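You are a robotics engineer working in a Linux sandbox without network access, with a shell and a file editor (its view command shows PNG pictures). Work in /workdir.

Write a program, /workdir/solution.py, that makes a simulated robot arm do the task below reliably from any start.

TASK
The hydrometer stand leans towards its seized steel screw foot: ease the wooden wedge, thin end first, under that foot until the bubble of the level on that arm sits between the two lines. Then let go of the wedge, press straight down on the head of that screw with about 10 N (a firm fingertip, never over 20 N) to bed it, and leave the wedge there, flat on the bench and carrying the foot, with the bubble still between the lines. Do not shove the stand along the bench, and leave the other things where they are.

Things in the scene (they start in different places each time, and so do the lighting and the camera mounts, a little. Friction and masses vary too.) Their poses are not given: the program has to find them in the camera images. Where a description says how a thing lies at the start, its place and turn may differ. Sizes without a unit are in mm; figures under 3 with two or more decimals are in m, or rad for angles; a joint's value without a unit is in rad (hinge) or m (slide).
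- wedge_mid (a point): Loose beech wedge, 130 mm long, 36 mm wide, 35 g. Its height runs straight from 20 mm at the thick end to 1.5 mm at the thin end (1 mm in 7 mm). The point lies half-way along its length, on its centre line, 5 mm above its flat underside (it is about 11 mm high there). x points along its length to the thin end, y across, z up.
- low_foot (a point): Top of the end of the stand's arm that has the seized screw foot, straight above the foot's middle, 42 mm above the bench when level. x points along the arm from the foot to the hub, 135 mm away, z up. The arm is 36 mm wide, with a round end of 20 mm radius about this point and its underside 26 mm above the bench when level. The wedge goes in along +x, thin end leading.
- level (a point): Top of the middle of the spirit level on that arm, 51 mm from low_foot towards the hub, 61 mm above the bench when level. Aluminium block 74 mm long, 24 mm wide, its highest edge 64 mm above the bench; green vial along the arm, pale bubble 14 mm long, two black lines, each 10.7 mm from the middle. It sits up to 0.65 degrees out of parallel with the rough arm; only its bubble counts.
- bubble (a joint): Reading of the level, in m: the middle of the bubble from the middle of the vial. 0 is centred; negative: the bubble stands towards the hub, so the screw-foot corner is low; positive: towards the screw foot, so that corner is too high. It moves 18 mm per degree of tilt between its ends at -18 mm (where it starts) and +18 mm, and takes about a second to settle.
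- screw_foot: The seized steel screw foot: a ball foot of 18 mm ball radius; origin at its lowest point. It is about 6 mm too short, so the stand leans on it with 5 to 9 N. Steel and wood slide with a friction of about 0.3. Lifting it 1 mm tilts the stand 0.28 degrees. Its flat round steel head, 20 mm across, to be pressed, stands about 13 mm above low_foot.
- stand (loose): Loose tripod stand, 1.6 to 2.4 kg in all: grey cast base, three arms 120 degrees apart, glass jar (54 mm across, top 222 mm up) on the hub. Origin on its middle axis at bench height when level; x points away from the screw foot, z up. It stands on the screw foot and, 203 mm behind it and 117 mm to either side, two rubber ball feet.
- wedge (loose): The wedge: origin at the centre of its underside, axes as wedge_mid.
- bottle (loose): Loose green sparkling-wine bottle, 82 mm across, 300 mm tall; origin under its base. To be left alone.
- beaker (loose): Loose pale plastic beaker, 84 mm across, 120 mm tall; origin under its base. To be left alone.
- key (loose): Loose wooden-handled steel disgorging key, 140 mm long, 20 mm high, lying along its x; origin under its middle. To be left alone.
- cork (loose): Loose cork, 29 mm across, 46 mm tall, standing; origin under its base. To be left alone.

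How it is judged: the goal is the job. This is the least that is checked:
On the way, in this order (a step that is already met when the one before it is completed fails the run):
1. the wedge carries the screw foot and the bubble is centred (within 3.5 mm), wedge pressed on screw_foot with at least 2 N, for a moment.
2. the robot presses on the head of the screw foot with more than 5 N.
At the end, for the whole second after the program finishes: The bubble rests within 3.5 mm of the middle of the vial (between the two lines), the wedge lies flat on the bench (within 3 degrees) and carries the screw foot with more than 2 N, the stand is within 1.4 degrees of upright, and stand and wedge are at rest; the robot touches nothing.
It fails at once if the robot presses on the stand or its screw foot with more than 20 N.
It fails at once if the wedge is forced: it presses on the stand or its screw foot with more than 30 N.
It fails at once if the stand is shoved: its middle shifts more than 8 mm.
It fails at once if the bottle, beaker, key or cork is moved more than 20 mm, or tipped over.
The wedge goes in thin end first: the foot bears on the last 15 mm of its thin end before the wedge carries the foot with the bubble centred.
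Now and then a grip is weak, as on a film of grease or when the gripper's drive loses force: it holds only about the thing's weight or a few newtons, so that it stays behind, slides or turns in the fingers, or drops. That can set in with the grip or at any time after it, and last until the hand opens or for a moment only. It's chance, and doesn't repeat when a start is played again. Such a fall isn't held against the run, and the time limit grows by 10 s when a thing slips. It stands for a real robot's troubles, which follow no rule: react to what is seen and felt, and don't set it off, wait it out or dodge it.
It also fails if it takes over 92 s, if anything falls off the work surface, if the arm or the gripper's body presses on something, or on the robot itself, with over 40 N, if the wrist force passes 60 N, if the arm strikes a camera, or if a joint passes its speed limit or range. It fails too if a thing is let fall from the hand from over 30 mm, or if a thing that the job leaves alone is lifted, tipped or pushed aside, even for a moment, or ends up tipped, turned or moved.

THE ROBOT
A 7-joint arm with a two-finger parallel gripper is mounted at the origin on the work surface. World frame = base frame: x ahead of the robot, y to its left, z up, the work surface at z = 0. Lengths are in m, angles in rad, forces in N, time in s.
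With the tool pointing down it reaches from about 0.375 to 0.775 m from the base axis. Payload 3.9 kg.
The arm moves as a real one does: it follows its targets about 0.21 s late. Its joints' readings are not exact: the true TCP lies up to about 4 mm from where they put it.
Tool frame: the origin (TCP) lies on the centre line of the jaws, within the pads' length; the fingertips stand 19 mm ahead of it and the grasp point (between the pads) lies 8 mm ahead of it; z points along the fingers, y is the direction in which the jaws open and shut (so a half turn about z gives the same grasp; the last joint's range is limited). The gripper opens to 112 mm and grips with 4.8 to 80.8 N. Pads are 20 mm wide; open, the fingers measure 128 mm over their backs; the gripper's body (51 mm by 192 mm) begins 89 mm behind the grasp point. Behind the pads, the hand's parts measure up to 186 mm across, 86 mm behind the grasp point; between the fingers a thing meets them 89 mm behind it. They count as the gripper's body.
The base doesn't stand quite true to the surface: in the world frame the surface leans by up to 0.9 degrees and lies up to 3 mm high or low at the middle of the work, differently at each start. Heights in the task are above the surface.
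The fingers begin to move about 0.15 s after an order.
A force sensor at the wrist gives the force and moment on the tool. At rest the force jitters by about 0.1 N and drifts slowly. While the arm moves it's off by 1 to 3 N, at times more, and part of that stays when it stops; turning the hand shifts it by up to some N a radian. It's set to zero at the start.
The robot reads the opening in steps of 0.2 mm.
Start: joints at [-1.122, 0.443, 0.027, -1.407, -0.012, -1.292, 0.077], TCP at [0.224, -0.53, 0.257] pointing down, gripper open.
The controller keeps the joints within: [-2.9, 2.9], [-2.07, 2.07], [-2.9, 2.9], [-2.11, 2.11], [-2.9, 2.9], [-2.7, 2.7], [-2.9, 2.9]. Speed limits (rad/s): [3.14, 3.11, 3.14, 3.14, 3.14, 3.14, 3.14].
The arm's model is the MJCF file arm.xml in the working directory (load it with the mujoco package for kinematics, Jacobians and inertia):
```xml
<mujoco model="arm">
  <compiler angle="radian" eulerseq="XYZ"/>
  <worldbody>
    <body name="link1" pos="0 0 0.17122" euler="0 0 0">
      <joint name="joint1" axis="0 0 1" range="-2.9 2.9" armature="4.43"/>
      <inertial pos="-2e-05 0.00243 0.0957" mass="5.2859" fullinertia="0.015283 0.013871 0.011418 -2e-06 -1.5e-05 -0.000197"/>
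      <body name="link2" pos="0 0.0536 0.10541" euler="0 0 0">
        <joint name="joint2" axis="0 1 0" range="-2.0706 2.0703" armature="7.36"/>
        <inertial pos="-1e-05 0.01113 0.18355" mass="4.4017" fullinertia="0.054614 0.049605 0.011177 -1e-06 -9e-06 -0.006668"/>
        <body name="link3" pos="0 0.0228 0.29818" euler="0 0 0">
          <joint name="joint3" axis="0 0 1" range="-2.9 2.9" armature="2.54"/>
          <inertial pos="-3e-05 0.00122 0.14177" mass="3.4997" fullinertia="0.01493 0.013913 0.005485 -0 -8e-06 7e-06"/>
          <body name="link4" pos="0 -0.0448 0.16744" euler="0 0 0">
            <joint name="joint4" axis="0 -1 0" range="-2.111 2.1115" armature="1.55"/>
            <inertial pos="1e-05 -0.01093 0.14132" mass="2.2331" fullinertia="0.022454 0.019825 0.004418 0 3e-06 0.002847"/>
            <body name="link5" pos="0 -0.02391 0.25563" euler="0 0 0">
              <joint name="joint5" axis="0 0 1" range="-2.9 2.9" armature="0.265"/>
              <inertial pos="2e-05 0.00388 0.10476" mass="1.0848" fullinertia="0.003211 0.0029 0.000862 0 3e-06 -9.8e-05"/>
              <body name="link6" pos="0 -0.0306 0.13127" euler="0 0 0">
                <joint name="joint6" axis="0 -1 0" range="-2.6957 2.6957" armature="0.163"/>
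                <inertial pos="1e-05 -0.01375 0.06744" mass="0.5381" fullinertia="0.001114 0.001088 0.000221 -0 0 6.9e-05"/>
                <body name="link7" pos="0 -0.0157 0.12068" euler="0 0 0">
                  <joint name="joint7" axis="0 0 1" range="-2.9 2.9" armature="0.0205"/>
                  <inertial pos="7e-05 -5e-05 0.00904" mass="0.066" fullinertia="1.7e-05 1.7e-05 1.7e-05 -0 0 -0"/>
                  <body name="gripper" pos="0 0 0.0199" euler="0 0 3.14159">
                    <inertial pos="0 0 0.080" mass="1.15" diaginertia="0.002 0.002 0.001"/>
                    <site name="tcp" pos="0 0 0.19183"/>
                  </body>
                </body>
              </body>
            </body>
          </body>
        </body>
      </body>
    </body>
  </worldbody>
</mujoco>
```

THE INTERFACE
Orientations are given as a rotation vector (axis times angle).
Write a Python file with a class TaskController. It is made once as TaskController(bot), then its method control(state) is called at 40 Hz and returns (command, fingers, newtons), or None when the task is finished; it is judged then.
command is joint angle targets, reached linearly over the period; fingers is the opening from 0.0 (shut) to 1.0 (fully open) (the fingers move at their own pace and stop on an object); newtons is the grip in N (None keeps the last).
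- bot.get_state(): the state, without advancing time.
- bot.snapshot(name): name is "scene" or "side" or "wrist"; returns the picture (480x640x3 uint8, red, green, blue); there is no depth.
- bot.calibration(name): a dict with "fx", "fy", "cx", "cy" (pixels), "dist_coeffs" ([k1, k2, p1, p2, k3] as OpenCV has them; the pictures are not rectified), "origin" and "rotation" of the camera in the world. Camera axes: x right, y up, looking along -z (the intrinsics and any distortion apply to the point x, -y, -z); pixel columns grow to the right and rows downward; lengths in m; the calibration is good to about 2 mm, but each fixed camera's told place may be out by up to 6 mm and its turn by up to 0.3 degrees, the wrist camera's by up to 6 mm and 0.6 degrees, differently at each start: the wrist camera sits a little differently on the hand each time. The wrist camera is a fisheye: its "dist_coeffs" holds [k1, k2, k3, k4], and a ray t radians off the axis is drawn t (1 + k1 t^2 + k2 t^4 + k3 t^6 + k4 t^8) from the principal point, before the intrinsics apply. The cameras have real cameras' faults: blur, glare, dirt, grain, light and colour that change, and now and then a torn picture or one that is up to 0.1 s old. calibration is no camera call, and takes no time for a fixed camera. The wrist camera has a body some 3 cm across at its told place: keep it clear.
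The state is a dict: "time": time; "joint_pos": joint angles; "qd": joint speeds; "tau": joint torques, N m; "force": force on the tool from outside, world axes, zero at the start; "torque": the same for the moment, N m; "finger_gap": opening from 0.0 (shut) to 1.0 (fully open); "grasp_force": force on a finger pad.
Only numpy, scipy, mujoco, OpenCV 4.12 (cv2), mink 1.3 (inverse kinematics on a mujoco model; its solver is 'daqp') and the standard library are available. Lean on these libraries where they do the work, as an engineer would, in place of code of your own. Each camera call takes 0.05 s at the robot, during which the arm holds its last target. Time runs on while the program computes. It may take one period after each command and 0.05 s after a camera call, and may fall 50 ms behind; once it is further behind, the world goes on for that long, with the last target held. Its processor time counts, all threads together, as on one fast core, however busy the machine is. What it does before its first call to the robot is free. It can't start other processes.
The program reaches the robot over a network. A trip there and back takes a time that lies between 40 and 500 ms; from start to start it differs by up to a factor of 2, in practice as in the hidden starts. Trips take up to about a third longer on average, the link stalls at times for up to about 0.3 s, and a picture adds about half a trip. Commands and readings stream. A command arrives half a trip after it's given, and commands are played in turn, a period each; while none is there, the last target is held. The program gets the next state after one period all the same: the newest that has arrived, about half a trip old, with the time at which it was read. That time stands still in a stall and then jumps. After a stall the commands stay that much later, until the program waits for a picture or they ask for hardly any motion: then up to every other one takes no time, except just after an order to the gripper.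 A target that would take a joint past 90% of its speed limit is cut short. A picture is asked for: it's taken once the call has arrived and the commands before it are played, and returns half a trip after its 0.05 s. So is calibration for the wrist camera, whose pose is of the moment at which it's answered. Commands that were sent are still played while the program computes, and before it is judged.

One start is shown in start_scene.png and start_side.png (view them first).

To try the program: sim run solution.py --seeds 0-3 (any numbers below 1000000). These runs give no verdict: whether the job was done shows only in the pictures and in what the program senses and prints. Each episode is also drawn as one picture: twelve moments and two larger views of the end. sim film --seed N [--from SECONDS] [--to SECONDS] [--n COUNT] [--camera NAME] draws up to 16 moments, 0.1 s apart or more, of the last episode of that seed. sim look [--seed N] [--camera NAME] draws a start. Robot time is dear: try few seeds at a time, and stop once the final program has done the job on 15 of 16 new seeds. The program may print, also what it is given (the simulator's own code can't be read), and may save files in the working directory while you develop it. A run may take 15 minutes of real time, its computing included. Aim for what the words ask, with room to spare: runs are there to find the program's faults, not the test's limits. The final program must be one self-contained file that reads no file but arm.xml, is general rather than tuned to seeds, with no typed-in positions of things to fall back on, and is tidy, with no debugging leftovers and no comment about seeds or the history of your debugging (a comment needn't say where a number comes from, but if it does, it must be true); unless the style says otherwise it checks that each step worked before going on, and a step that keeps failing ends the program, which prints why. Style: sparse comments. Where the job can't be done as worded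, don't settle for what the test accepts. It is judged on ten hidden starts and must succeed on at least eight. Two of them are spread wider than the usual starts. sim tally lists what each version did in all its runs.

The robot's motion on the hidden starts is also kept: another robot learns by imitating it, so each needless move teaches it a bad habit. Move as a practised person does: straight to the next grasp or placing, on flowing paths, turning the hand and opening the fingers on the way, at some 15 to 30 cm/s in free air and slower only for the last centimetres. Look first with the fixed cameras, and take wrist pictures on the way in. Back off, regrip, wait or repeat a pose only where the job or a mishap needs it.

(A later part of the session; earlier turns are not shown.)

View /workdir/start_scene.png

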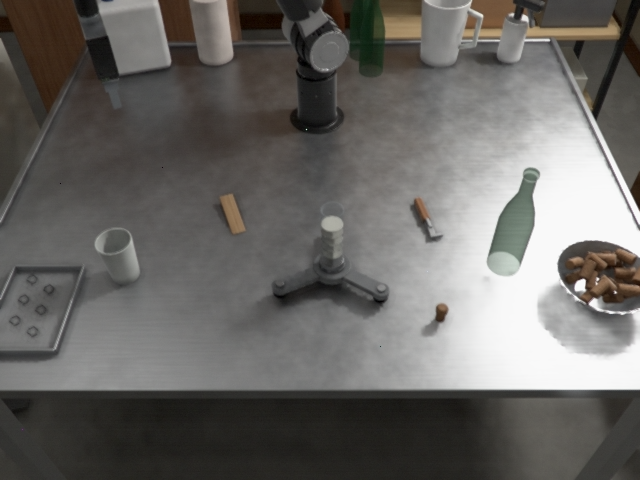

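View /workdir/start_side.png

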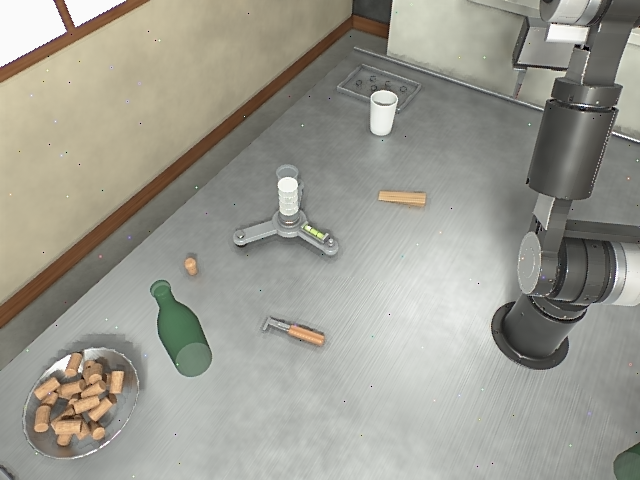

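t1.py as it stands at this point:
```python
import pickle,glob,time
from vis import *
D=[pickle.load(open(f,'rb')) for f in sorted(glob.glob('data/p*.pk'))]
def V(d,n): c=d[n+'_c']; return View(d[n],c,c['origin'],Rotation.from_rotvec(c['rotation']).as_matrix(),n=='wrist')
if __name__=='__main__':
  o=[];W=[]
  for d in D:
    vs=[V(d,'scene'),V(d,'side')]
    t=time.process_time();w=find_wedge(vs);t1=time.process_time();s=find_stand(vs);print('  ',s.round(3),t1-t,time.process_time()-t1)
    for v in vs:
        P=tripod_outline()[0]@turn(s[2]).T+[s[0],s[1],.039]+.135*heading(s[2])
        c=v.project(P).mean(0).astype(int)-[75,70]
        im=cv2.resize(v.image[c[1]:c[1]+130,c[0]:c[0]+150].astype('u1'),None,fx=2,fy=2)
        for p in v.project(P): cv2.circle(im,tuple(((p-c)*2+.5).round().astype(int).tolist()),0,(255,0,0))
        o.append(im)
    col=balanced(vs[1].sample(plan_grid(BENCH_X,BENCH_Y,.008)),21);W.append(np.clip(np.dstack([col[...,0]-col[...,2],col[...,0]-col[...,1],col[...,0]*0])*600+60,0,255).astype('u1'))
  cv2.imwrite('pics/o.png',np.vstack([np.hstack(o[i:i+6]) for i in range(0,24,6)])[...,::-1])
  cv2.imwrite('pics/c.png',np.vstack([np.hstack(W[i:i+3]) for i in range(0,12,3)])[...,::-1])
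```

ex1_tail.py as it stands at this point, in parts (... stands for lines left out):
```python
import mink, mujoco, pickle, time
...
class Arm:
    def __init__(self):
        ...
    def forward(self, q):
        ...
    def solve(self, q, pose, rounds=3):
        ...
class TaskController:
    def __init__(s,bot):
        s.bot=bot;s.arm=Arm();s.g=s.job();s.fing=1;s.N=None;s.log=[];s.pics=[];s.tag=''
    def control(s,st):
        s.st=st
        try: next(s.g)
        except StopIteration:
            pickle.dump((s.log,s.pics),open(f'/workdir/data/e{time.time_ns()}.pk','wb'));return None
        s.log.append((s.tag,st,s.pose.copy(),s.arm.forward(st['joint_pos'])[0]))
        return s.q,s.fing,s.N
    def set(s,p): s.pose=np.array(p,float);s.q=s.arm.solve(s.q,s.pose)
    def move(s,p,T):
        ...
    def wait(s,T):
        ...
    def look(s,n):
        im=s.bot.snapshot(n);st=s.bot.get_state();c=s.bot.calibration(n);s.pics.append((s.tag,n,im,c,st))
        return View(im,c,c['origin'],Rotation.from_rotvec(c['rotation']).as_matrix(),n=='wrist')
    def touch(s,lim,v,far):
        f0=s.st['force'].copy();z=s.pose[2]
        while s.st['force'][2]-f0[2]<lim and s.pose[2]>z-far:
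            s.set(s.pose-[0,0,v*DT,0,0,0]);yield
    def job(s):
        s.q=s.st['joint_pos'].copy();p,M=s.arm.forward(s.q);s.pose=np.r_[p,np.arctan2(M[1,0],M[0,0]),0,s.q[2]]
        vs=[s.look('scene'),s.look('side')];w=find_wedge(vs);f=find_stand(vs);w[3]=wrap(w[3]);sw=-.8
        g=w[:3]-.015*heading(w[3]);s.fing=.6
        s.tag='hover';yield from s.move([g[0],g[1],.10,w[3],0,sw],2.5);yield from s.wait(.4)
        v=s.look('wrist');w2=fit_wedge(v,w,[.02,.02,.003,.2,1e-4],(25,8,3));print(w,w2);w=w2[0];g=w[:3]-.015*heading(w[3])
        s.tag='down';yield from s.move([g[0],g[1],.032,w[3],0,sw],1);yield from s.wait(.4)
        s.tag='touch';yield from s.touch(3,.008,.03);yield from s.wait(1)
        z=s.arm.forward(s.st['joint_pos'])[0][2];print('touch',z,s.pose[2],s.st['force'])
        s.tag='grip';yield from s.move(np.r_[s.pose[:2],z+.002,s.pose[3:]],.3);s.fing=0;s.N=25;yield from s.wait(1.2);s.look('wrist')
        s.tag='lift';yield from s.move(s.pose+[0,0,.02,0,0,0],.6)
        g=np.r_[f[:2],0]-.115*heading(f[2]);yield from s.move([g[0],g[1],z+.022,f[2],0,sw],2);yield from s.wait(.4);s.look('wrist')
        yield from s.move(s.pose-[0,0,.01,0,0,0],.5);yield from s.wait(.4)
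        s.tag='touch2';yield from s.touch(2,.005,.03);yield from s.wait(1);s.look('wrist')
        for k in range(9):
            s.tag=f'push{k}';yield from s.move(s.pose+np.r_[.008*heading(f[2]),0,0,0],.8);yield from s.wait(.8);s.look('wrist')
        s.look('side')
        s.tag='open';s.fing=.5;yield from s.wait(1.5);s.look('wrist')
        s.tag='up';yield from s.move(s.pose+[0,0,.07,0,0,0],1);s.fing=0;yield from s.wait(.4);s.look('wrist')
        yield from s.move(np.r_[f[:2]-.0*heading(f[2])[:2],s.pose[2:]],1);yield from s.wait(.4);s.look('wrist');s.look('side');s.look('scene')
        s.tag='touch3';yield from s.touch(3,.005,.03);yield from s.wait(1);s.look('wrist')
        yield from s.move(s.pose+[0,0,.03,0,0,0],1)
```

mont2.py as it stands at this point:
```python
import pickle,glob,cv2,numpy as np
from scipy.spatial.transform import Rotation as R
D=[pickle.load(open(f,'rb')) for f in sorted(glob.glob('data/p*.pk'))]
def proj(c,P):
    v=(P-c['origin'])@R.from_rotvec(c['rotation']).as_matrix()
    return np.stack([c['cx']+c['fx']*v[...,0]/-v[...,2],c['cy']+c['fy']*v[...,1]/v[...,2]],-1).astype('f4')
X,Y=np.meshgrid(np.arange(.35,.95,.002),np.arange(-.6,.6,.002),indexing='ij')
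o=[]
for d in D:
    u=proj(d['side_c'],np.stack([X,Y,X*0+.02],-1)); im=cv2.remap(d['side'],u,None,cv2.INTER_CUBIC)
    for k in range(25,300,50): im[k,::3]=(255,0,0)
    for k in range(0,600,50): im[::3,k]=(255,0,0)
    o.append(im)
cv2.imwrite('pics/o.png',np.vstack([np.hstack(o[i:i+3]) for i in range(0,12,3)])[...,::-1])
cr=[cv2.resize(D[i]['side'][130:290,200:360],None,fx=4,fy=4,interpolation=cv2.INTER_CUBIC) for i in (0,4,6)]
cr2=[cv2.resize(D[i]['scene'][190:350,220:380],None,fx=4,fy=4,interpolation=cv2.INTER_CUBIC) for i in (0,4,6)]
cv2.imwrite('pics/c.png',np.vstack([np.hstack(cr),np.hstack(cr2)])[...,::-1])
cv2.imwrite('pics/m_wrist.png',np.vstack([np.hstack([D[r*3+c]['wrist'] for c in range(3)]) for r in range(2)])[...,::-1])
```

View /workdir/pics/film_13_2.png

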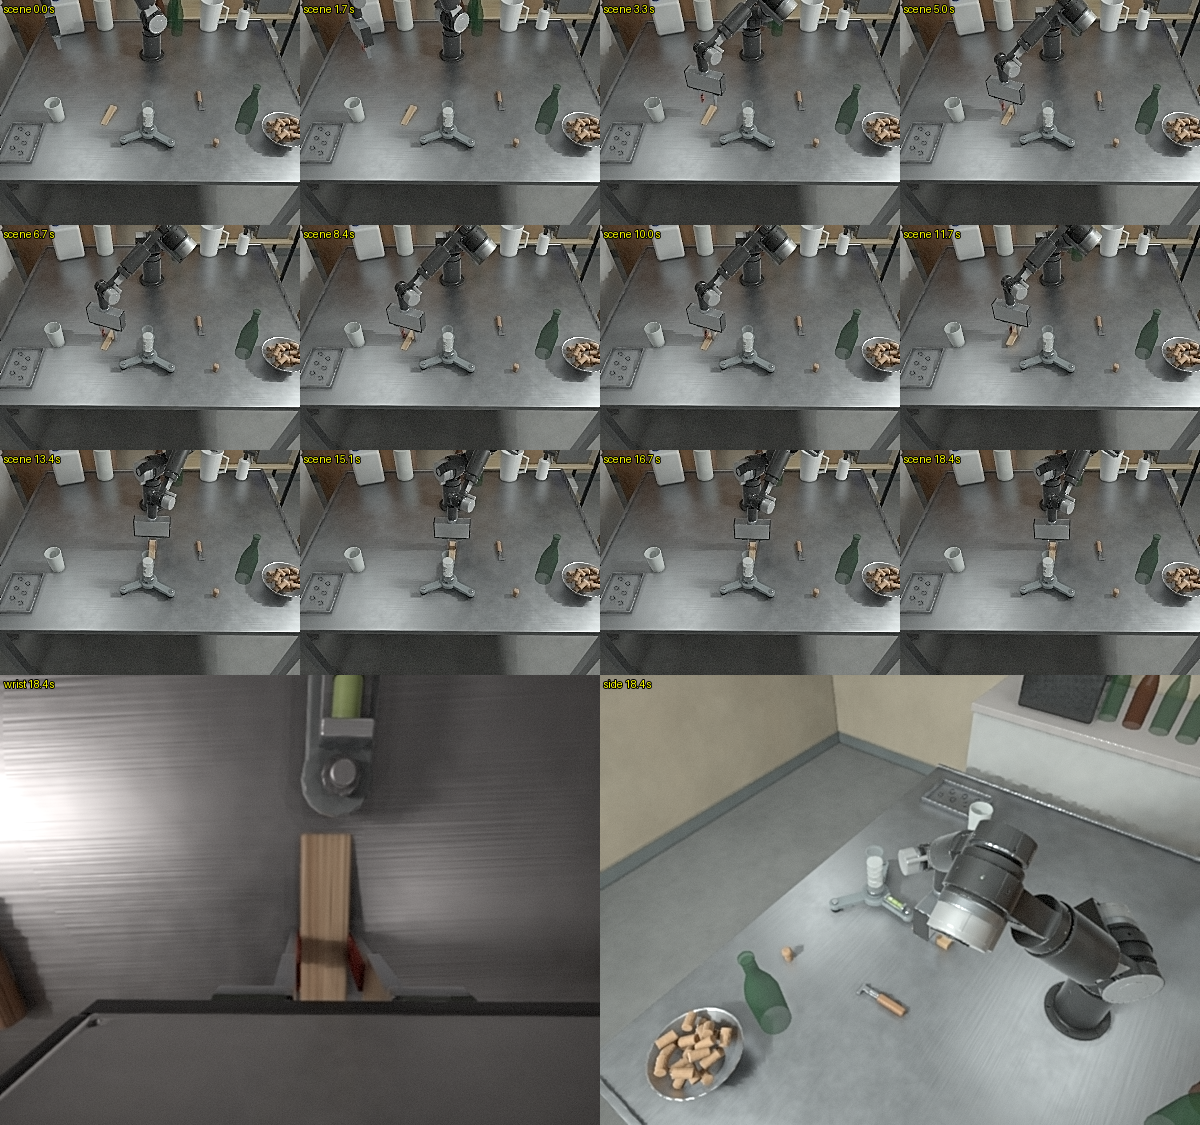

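```bash
cd /workdir; python - <<'E'
s=open('ex1_tail.py').read()
s=s.replace("s.log=[];s.pics=[];","s.f=open(f'/workdir/data/e{time.time_ns()}.pk','wb',buffering=0);")
s=s.replace("pickle.dump((s.log,s.pics),open(f'/workdir/data/e{time.time_ns()}.pk','wb'));return None","return None")
s=s.replace("s.log.append((s.tag,st,s.pose.copy(),s.arm.forward(st['joint_pos'])[0]))","pickle.dump(('log',s.tag,st,s.pose.copy(),s.arm.forward(st['joint_pos'])[0],s.q.copy()),s.f)")
s=s.replace("s.pics.append((s.tag,n,im,c,st))","pickle.dump(('pic',s.tag,n,im,c,st),s.f)")
s=s.replace("s.tag='touch2';yield from s.touch(2,.005,.03);yield from s.wait(1);s.look('wrist')","s.f0=s.st['force'].copy();s.tag='touch2';yield from s.slide(0,3,2);s.look('wrist')")
s=s.replace("yield from s.move(s.pose+np.r_[.008*heading(f[2]),0,0,0],.8);yield from s.wait(.8);","yield from s.slide(.01,.8,2);yield from s.slide(0,.8,2);")
s=s.replace("    def job(s):","""    def slide(s,v,T,F):
        for i in range(int(T/DT)):
            vz=np.clip((s.st['force'][2]-s.f0[2]-F)*.0003,-.003,.006)
            if s.st['force'][2]-s.f0[2]<1 and v==0 and T>2: vz=-.004
            s.set(s.pose+DT*np.r_[v*heading(s.pose[3])+[0,0,vz],0,0,0]);yield
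    def job(s):""")
s=s.replace("s.pose-[0,0,.01,0,0,0],.5","s.pose-[0,0,.014,0,0,0],.5").replace("s.touch(3,.005,.03)","s.touch(2,.003,.03)").replace("s.pose+[0,0,.07,0,0,0]","s.pose+[0,0,.064,0,0,0]")
open('ex1_tail.py','w').write(s)
E
cat vis.py ex1_tail.py > ex1.py; sim run ex1.py --seeds 2
cat > ld.py <<'E'
import pickle,glob,numpy as np,cv2
def load(f):
    L=[];P=[]
    with open(f,'rb') as h:
        while 1:
            try:r=pickle.load(h)
            except Exception:break
            (L if r[0]=='log' else P).append(r[1:])
    return L,P
def plot(t,series,tags,path,W=1800,H=200):
    rows=[]
    for name,Y in series:
        Y=np.array(Y).reshape(len(t),-1);im=np.full((H,W,3),255,'u1');lo,hi=Y.min(),Y.max()+1e-9
        X=lambda a:((a-t[0])/(t[-1]-t[0])*(W-60)+55)
        for v in np.linspace(lo,hi,6):
            y=int(H-10-(v-lo)/(hi-lo)*(H-25));cv2.line(im,(55,y),(W,y),(225,)*3);cv2.putText(im,f'{v:.1f}',(0,y),0,.4,(0,0,0))
        for i in range(len(t)):
            if i==0 or tags[i]!=tags[i-1]: x=int(X(t[i]));cv2.line(im,(x,0),(x,H),(200,)*3);cv2.putText(im,f'{tags[i]} {t[i]:.1f}',(x,10),0,.35,(0,0,0))
        for k in range(Y.shape[1]): cv2.polylines(im,[np.c_[X(t),H-10-(Y[:,k]-lo)/(hi-lo)*(H-25)].astype('i4')],False,[(0,0,255),(0,150,0),(255,0,0),(0,0,0)][k])
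        cv2.putText(im,name,(60,30),0,.5,(0,0,0));rows.append(im)
    cv2.imwrite(path,np.vstack(rows))
E
cat > v1.py <<'E'
from ld import *
L,P=load(sorted(glob.glob('data/e*'))[-1])
L=[l for l in L if l[0]!='hover']
t=np.array([l[1]['time'] for l in L]);c=np.array([l[2] for l in L]);p=np.array([l[3] for l in L])
plot(t,[('F',[l[1]['force'] for l in L]),('T',[l[1]['torque'] for l in L]),('err',np.clip((p-c[:,:3])*1e3,-4,4)),('z',np.clip(np.c_[c[:,2],p[:,2]]*1e3,0,22)),('gap',[[l[1]['finger_gap']*112,l[1]['grasp_force']] for l in L])],[l[0] for l in L],'pics/o.png',H=260)
W=[x[2] for x in P if x[1]=='wrist'];print(len(W));W=[w[:420,160:520] for w in W];W+=[W[0]*0]*(-len(W)%6)
cv2.imwrite('pics/c.png',np.vstack([np.hstack(W[i:i+6]) for i in range(0,len(W),6)])[...,::-1])
E
python v1.py
```

View /workdir/pics/o.png

View /workdir/pics/c.png

```text
seed 2: ran (45.69 s, 0.46 s of it while the program computed)
  peaks (forces smoothed over 0.04 s; joint_speed as a share of its limit): {'wrist_N': 22.3, 'joint_speed': 0.32}
  printed:
    [[1.99, 1.98], [0.61, 1.14]] [[0.084, 0.028], [0.142, 0.046], [0.085, 0.031], [0.132, 0.052]]
    [[0.557, -0.221, 0.0, 5.928, 0.0], [0.561, -0.222, 0.0, 5.961, -0.0]]
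    stand 1.21 0.89 [0.22 0.02 0.02] [-0.01    0.0025  0.    ] -3.0
    [ 5.59201150e-01 -2.21057002e-01  1.63051265e-06 -3.38748392e-01
     -2.91409427e-08] (array([ 5.53106998e-01, -2.29288877e-01, -2.39668933e-03, -3.65090042e-01,
           -9.18526554e-07]), np.float64(0.9905660377358491), np.float64(0.48688296444079615))
    touch 0.013106537437995364 0.011000000000000086 [-5.56489544  4.87786047 21.12272888]
seed 2 drawn, picture: /workdir/pics/film_14_2.png
1 run
17
```

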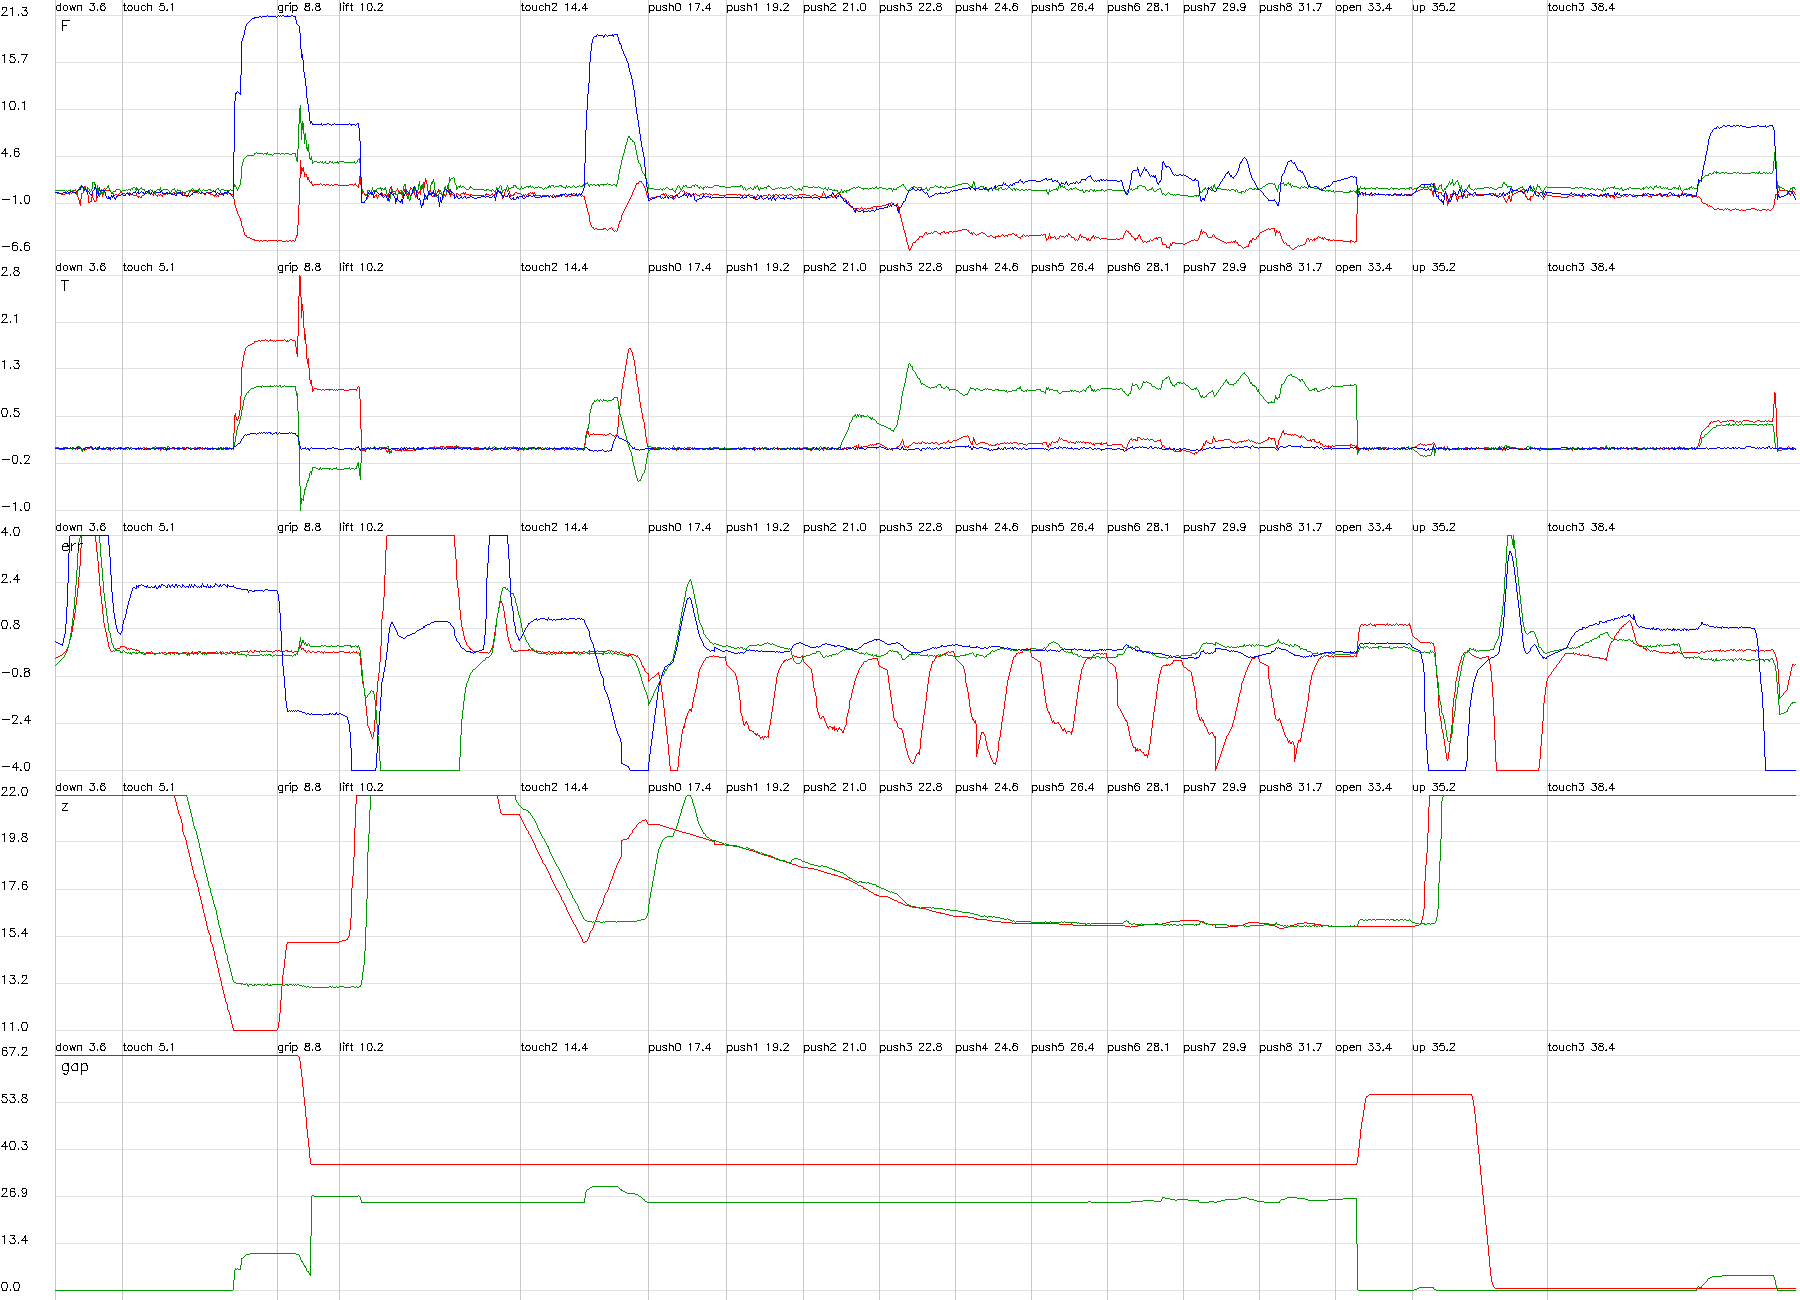

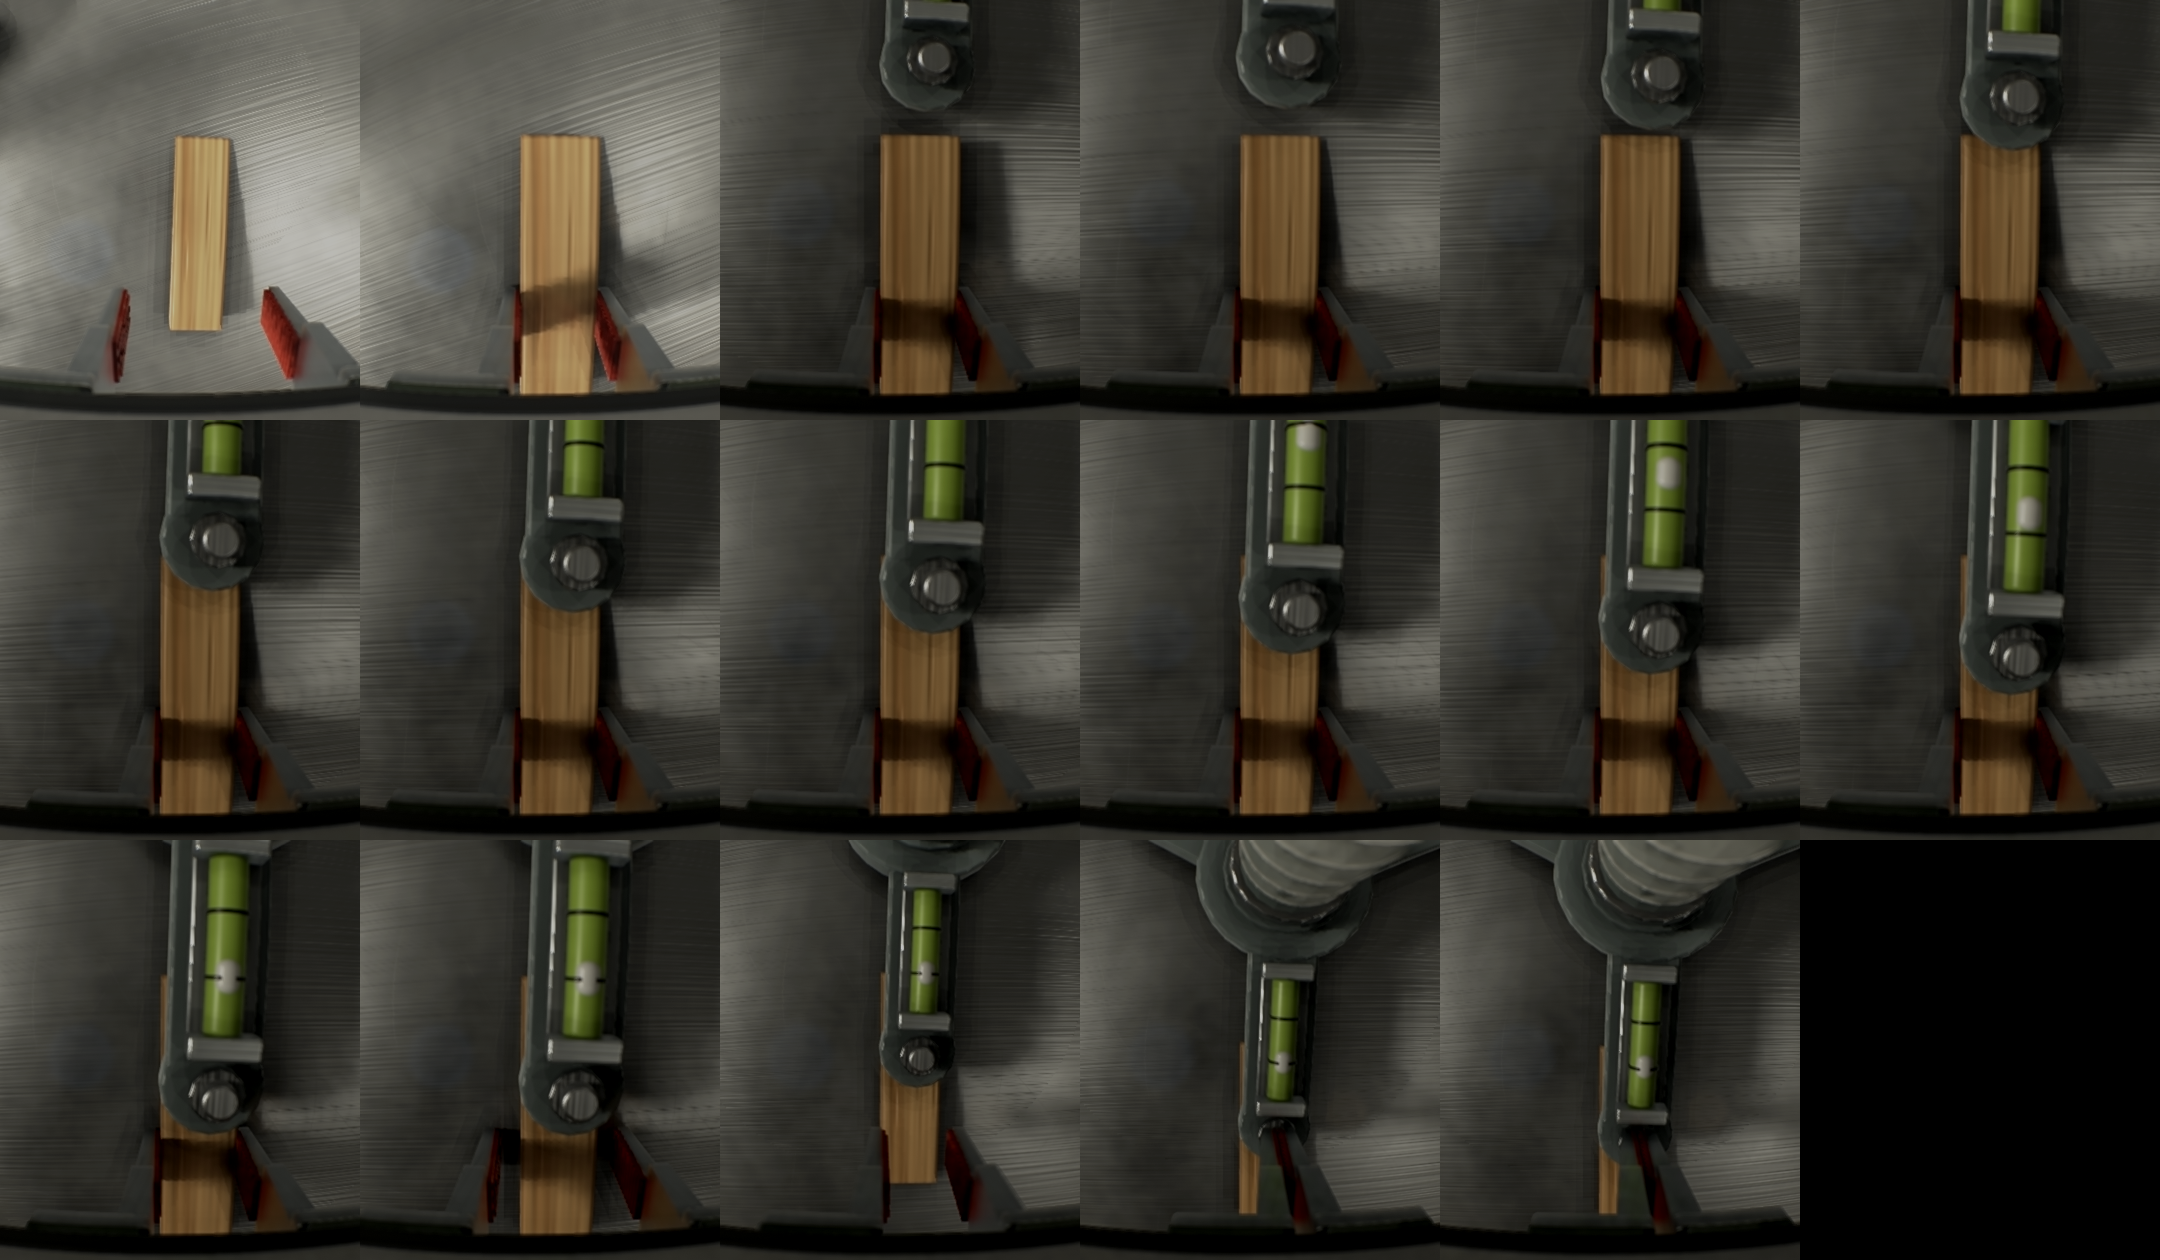

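```bash
cd /workdir; cat > v2.py <<'E'
from ld import *
import mujoco
m=mujoco.MjModel.from_xml_path('arm.xml');d=mujoco.MjData(m)
L,P=load(sorted(glob.glob('data/e*'))[-1])
t=np.array([l[1]['time'] for l in L]);qc=np.array([l[4] for l in L]);q=np.array([l[1]['joint_pos'] for l in L]);tau=np.array([l[1]['tau'] for l in L])
G=[]
for l in L:
    d.qpos[:]=l[1]['joint_pos'];mujoco.mj_forward(m,d);G.append(d.qfrc_bias.copy())
G=np.array(G)
for lag in np.arange(.2,.34,.02):
    e=np.array([np.interp(t-lag,t,qc[:,j]) for j in range(7)]).T-q;print(lag,np.abs(e[t<4.5]).mean(0).round(4))
e=np.array([np.interp(t-.27,t,qc[:,j]) for j in range(7)]).T-q
k=(t>3.6)&(t<24)
S=[]
for j in (0,1,3,4,5): S.append((f'j{j+1} err mrad(r), tau-g(g), qd*50(b)',np.c_[np.clip(e[k,j]*1e3,-12,12),(tau-G)[k,j],np.clip(np.gradient(qc[:,j])*40*100,-5,5)[k]]))
plot(t[k],S+[('F',[l[1]['force'] for l,a in zip(L,k) if a])],[l[0] for l,a in zip(L,k) if a],'pics/o.png',H=230)
E
python v2.py
```

View /workdir/pics/o.png

```text
0.2 [0.0264 0.0158 0.0179 0.0099 0.0161 0.0086 0.0119]
0.22 [0.0196 0.0129 0.0134 0.008  0.012  0.0067 0.0088]
0.24 [0.0128 0.0099 0.0088 0.0062 0.0079 0.0049 0.0057]
0.26 [0.0065 0.0072 0.0046 0.0044 0.0041 0.0032 0.0029]
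0.27999999999999997 [0.0042 0.0047 0.003  0.003  0.0032 0.0025 0.0025]
0.29999999999999993 [0.0085 0.0029 0.0056 0.0026 0.0055 0.0032 0.0044]
0.31999999999999995 [0.0148 0.0037 0.0095 0.0032 0.0089 0.0042 0.007 ]
0.33999999999999997 [0.0214 0.0055 0.0139 0.0044 0.0128 0.0054 0.0099]
```

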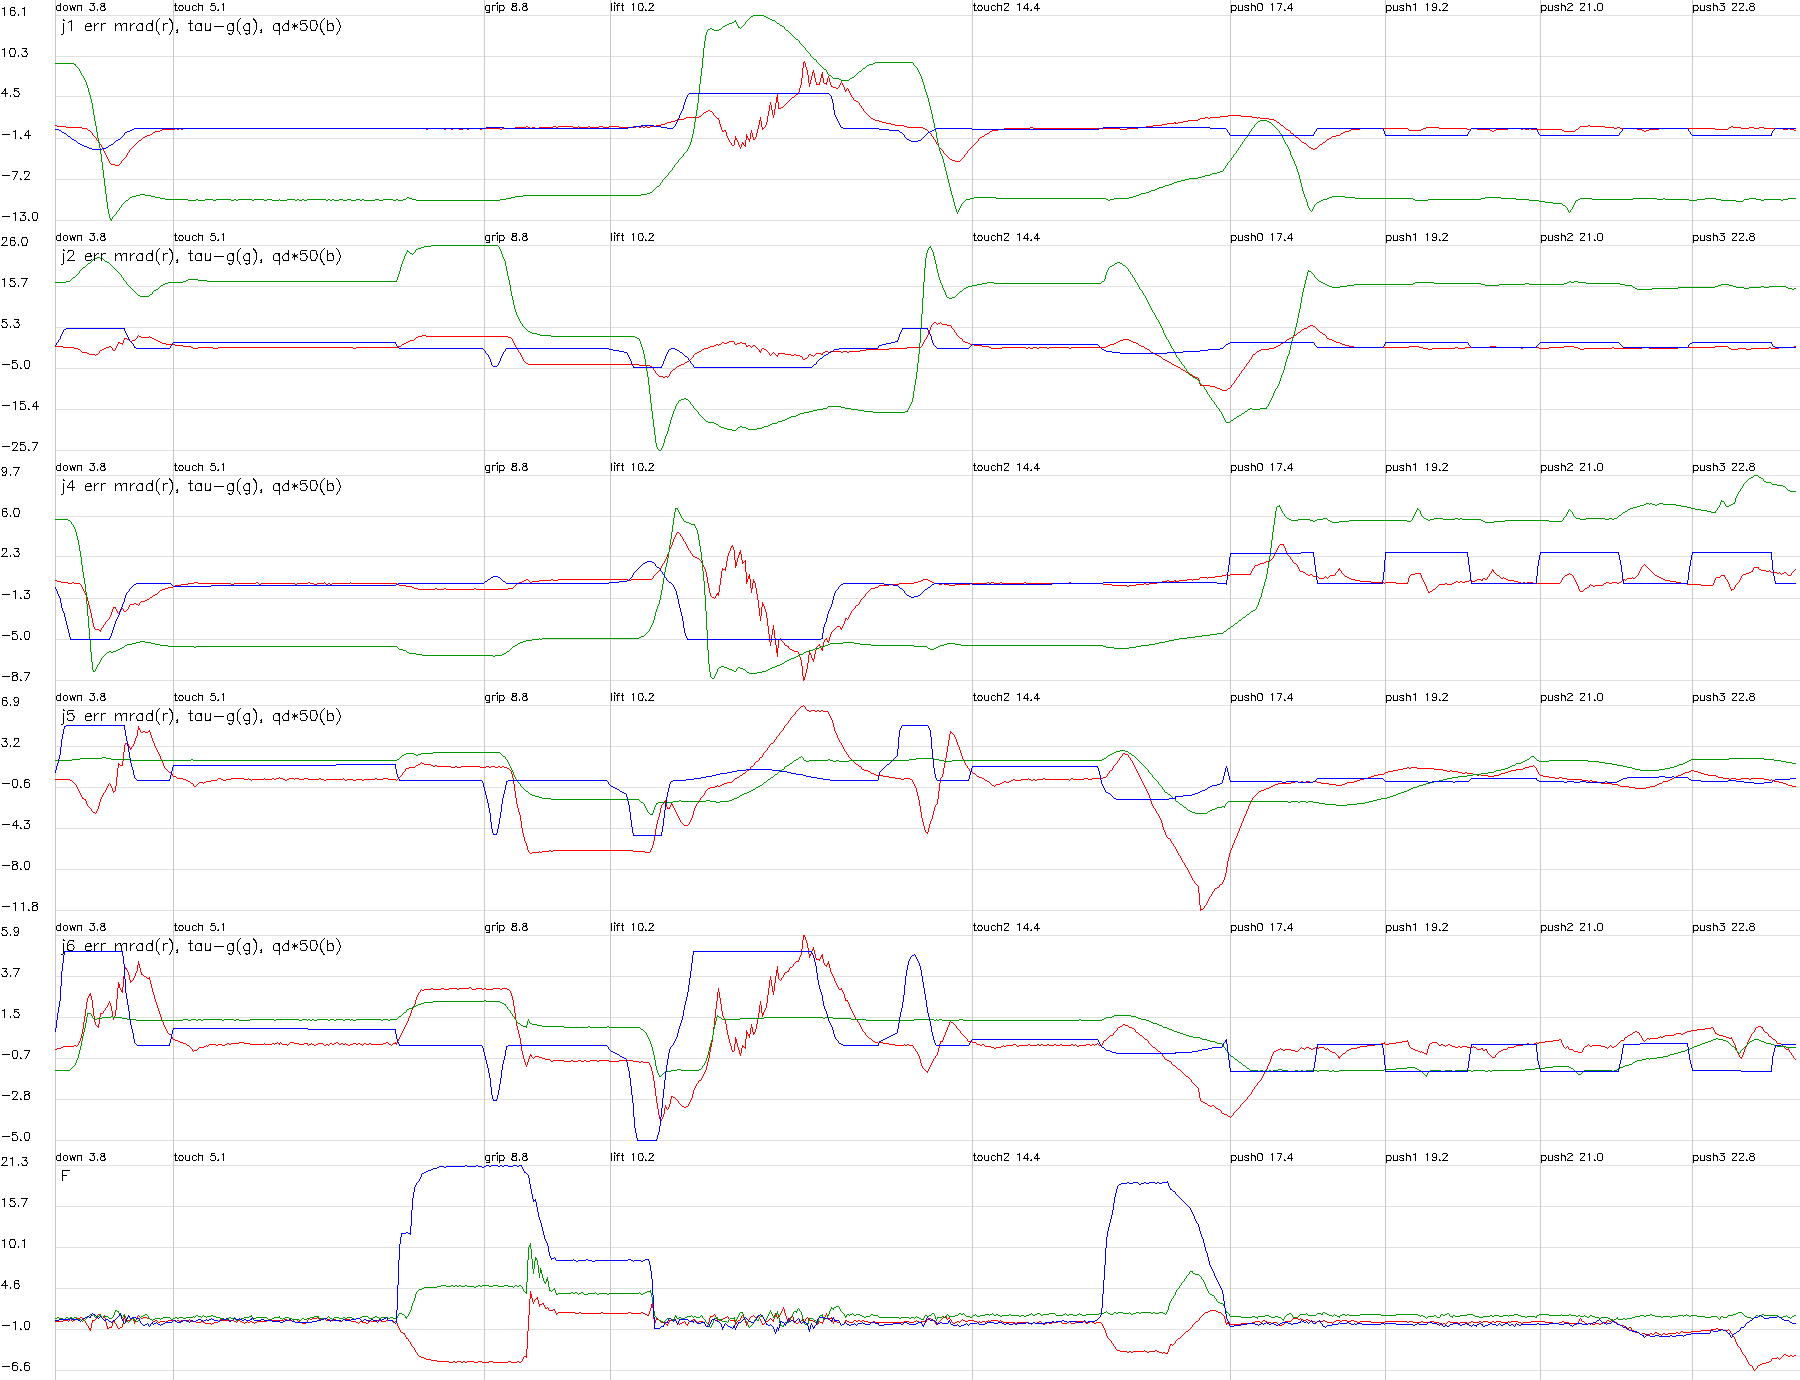

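```bash
cd /workdir; cat > v3.py <<'E'
from ld import *
from t1 import *
import mujoco
m=mujoco.MjModel.from_xml_path('arm.xml');dd=mujoco.MjData(m)
def fk(q):
    dd.qpos[:]=q;mujoco.mj_kinematics(m,dd);return dd.site_xpos[0].copy(),dd.site_xmat[0].reshape(3,3).copy()
L,P=load(sorted(glob.glob('data/e*'))[-1]);P=[p for p in P if p[1]=='wrist']
for l in L:
    if l[0]=='touch3' and l[1]['force'][2]>2: print('head',l[3]);break
o=[]
for k,z in ((2,.034),(2,.047),(11,.047),(11,.058),(14,.058)):
    tag,n,im,c,st=P[k];v=View(im,c,c['origin'],Rotation.from_rotvec(c['rotation']).as_matrix(),True);v.image=im.astype('f4')
    g=plan_grid(np.arange(.1,-.03,-.0002),np.arange(.035,-.035,-.0002),z)@turn(-.052).T+[.55,.003,0]
    a=(255*(v.sample(g)/200).clip(0,1)**.7).astype('u1');a[::50,::4]=(255,0,0);a[::4,25::50]=(255,0,0);o.append(a)
top=np.hstack(o);o=[]
for d in (D[1],D[0]):
    v=V(d,'wrist');p,M=fk(d['st']['joint_pos'])
    for s in (-1,1):
        B=np.array([(x,s*y,z) for x in(-.01,.01) for y in (.056,.058) for z in (.019,-.01)])@M.T+p
        px=v.project(B);c=px.mean(0).astype(int)-[43,60];a=cv2.resize(d['wrist'][c[1]:c[1]+130,c[0]:c[0]+87],None,fx=5,fy=5,interpolation=cv2.INTER_CUBIC)
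        for u in px: cv2.circle(a,tuple(((u-c)*5+2).astype(int).tolist()),3,(0,255,0),-1)
        o.append(a)
b=np.hstack(o);b=np.pad(b,((0,0),(0,top.shape[1]-b.shape[1]),(0,0)))
cv2.imwrite('pics/o.png',np.vstack([top,b])[...,::-1])
E
python v3.py; sim film --seed 2 --from 41 --to 44 --n 2 --camera side
```

View /workdir/pics/o.png

```text
head [0.55022642 0.00309716 0.07119459]
picture: /workdir/pics/part_0_2.png
```

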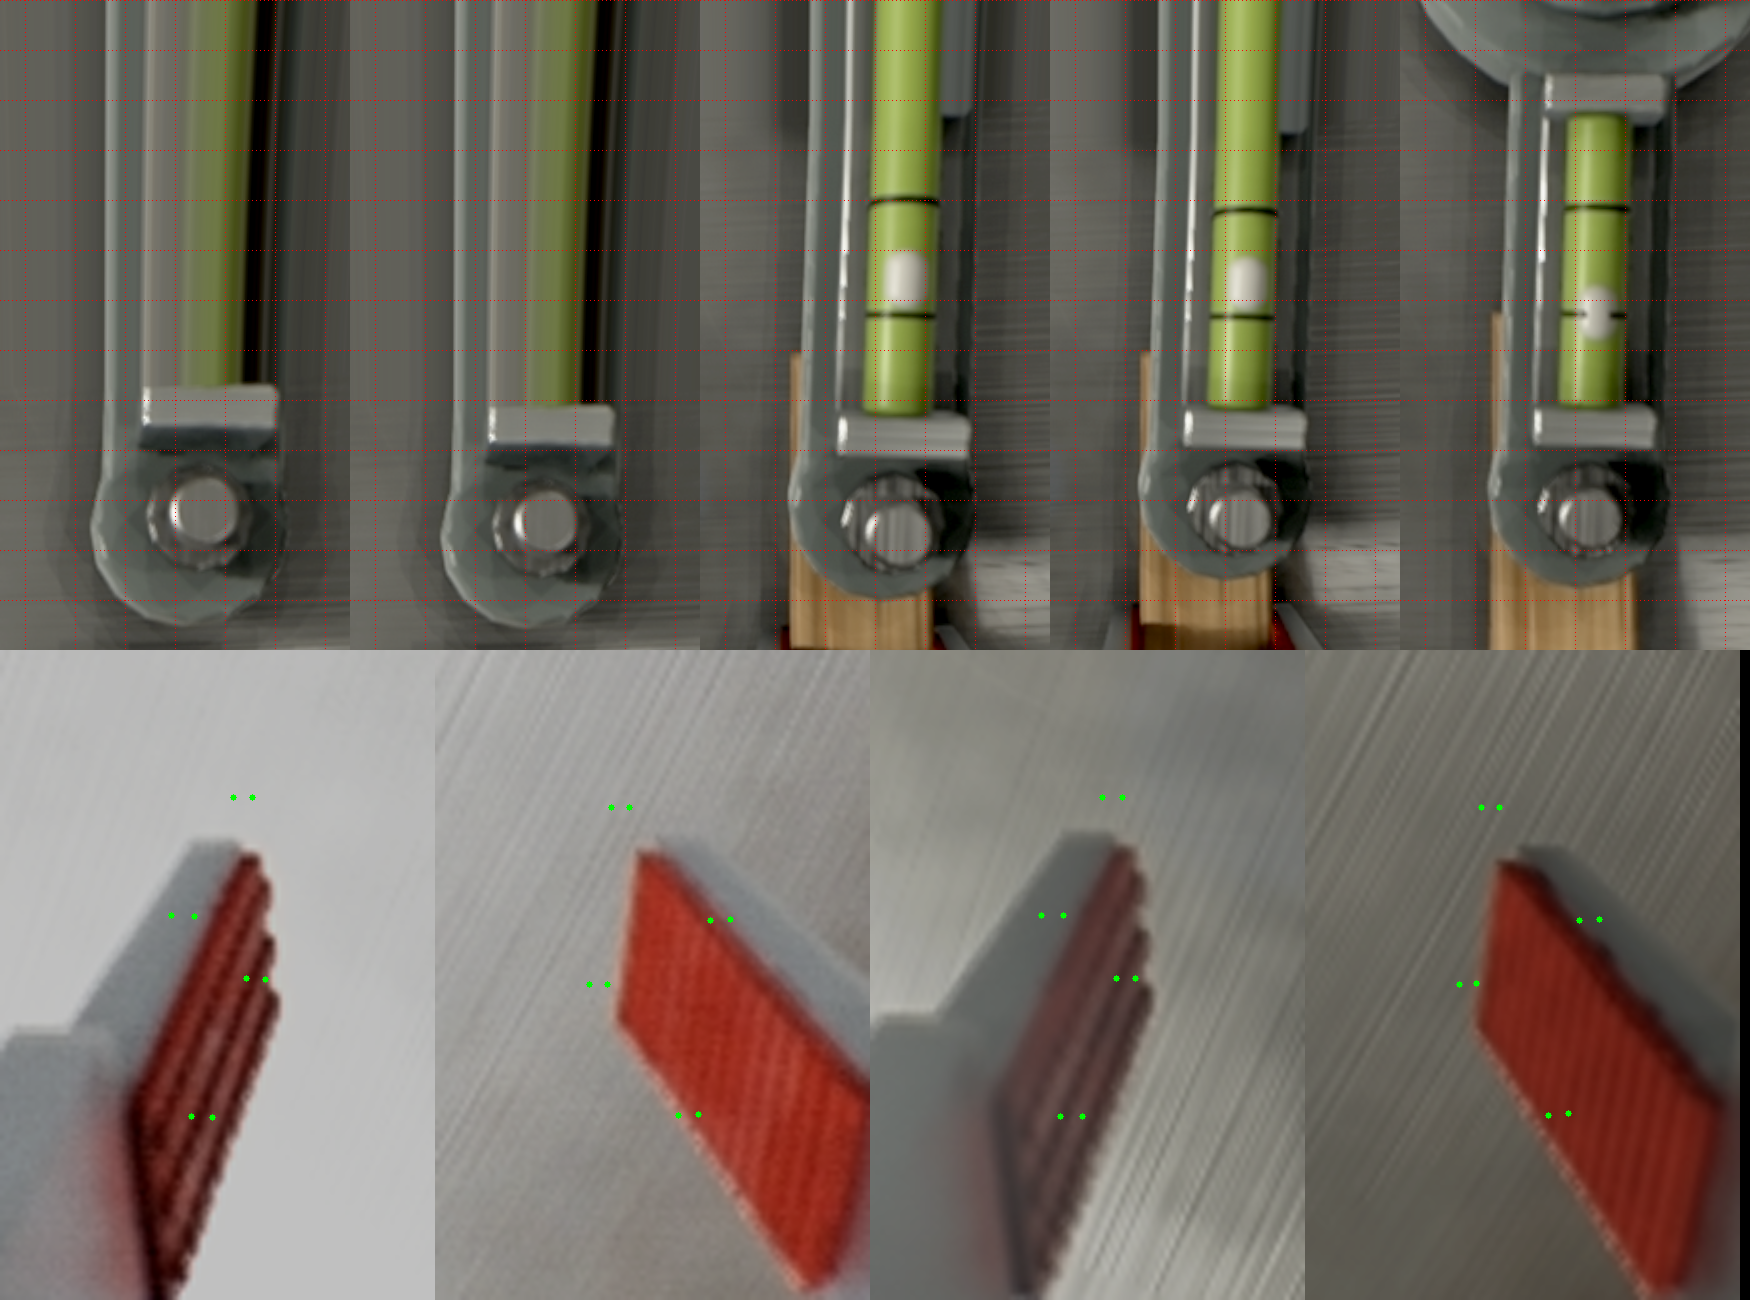

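```bash
cd /workdir; cat > v4.py <<'E'
from ld import *
from t1 import *
import mujoco
np.set_printoptions(precision=2,suppress=True,linewidth=150)
m=mujoco.MjModel.from_xml_path('arm.xml');dd=mujoco.MjData(m)
def fk(q):
    dd.qpos[:]=q;mujoco.mj_kinematics(m,dd);return dd.site_xpos[0].copy(),dd.site_xmat[0].reshape(3,3).copy()
data=[]
for d in D:
    v=V(d,'wrist');p,M=fk(d['st']['joint_pos']);v.origin=M.T@(v.origin-p);v.axes=M.T@v.axes
    im=cv2.GaussianBlur(v.image,(0,0),.7);red=(im[...,0]-im[...,1])/(im.mean(2)+15)
    cs=[]
    for s in(-1,1):
        c=v.project(np.array([0,s*.056,0.])).astype(int);roi=red[c[1]-55:c[1]+70,c[0]-45:c[0]+45];th=np.percentile(roi,93)*.5
        big=cv2.resize(roi,None,fx=4,fy=4,interpolation=cv2.INTER_CUBIC)
        k=max(cv2.findContours((big>th).astype('u1'),0,1)[0],key=len)[::4,0];cs.append((k+.5)/4-.5+c-[45,55])
        print(cs[-1].mean(0),cs[-1][:,1].min(),cs[-1][:,1].max(),th.round(2),end=' ')
    print();data.append((v,cs))
def sd(poly,pts):
    h=poly[cv2.convexHull(poly.astype('f4'),returnPoints=False).ravel()];e=np.roll(h,-1,0)-h;n=np.c_[e[:,1],-e[:,0]]/np.linalg.norm(e,axis=1)[:,None]
    return ((pts[:,None]-h)*n).sum(2).max(1)
def res(x):
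    z0,z1,hw,th,yin=x[:5]*1e-3;r=[]
    for (v,cs),o in zip(data,x[5:].reshape(-1,3)):
        for s,c in zip((-1,1),cs):
            B=np.array([(a,s*y,z) for a in(-hw,hw) for y in (yin,yin+th) for z in (z0,z1)])-o*1e-3
            r.append(sd(v.project(B),c))
        r.append(o/3)
    return np.concatenate(r)
f=least_squares(res,np.r_[17,-25,9,2,56,np.zeros(36)],loss='soft_l1',max_nfev=40);print(f.x[:5]);print(f.x[5:].reshape(-1,3),f.x[5:].reshape(-1,3).mean(0),np.abs(f.fun).mean())
E
python v4.py
```

View /workdir/pics/part_0_2.png

```text
[228.   333.87] 287.875 376.125 0.12 [485.48 331.2 ] 288.875 374.375 0.56 
[228.67 334.83] 290.375 379.375 0.38 [488.89 329.58] 287.375 372.625 0.59 
[212.96 341.25] 287.375 376.375 0.3 [482.43 333.07] 285.625 371.875 0.6 
[220.57 335.9 ] 283.875 372.875 0.5 [487.97 324.86] 281.625 368.125 0.73 
[227.29 319.99] 277.875 361.875 0.45 [483.19 315.97] 274.875 356.875 0.62 
[227.05 331.24] 285.625 375.125 0.14 [492.2  326.69] 284.625 369.375 0.71 
[227.39 317.  ] 271.125 359.625 0.5 [488.85 313.65] 271.875 355.375 0.76 
[219.72 328.74] 285.125 363.375 0.11 [483.83 324.49] 282.375 366.875 0.59 
[218.98 330.02] 287.125 372.875 0.48 [474.81 326.11] 284.625 368.625 0.7 
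[220.84 328.99] 285.125 372.875 0.24 [481.44 327.36] 283.875 371.875 0.17 
[230.37 327.99] 283.625 371.875 0.41 [491.64 323.18] 280.875 366.625 0.61 
[231.45 333.  ] 289.375 376.375 0.39 [486.86 330.26] 288.625 372.875 0.59 
[ 14.24 -40.99   9.59   1.28  56.11]
[[ 3.04 -0.91 -0.19]
 [ 1.6  -1.66  1.45]
 [ 1.07  3.88 -0.21]
 [-1.86 -0.24  1.74]
 [-2.78 -0.31 -4.62]
 [-1.33 -1.87  3.77]
 [-5.69 -1.26 -0.99]
 [-1.39  1.33  1.04]
 [ 1.65  3.6  -3.19]
 [ 0.21  2.01  0.58]
 [-1.65 -2.67  0.68]
 [ 3.07 -2.01 -1.49]] [-0.34 -0.01 -0.12] 0.9618594143877661
```

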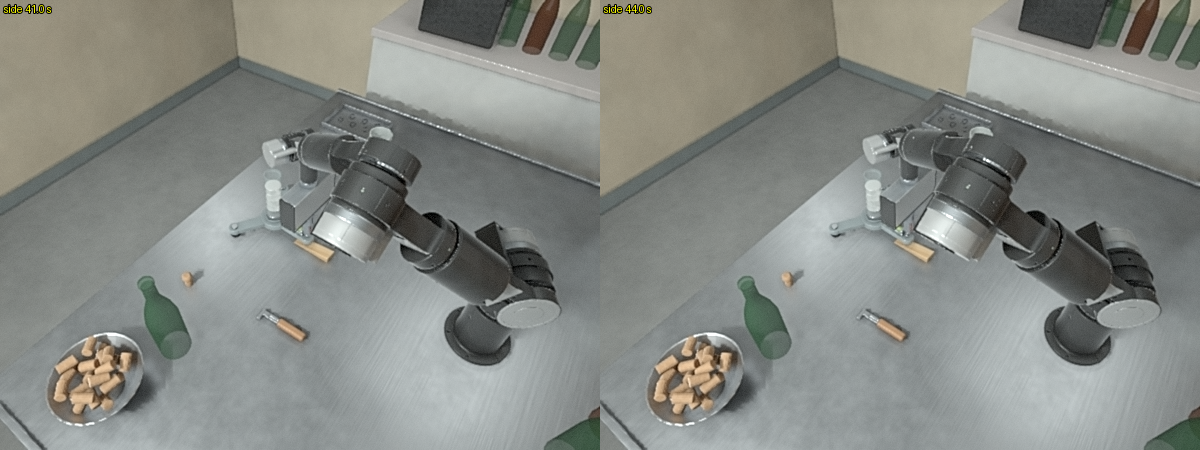

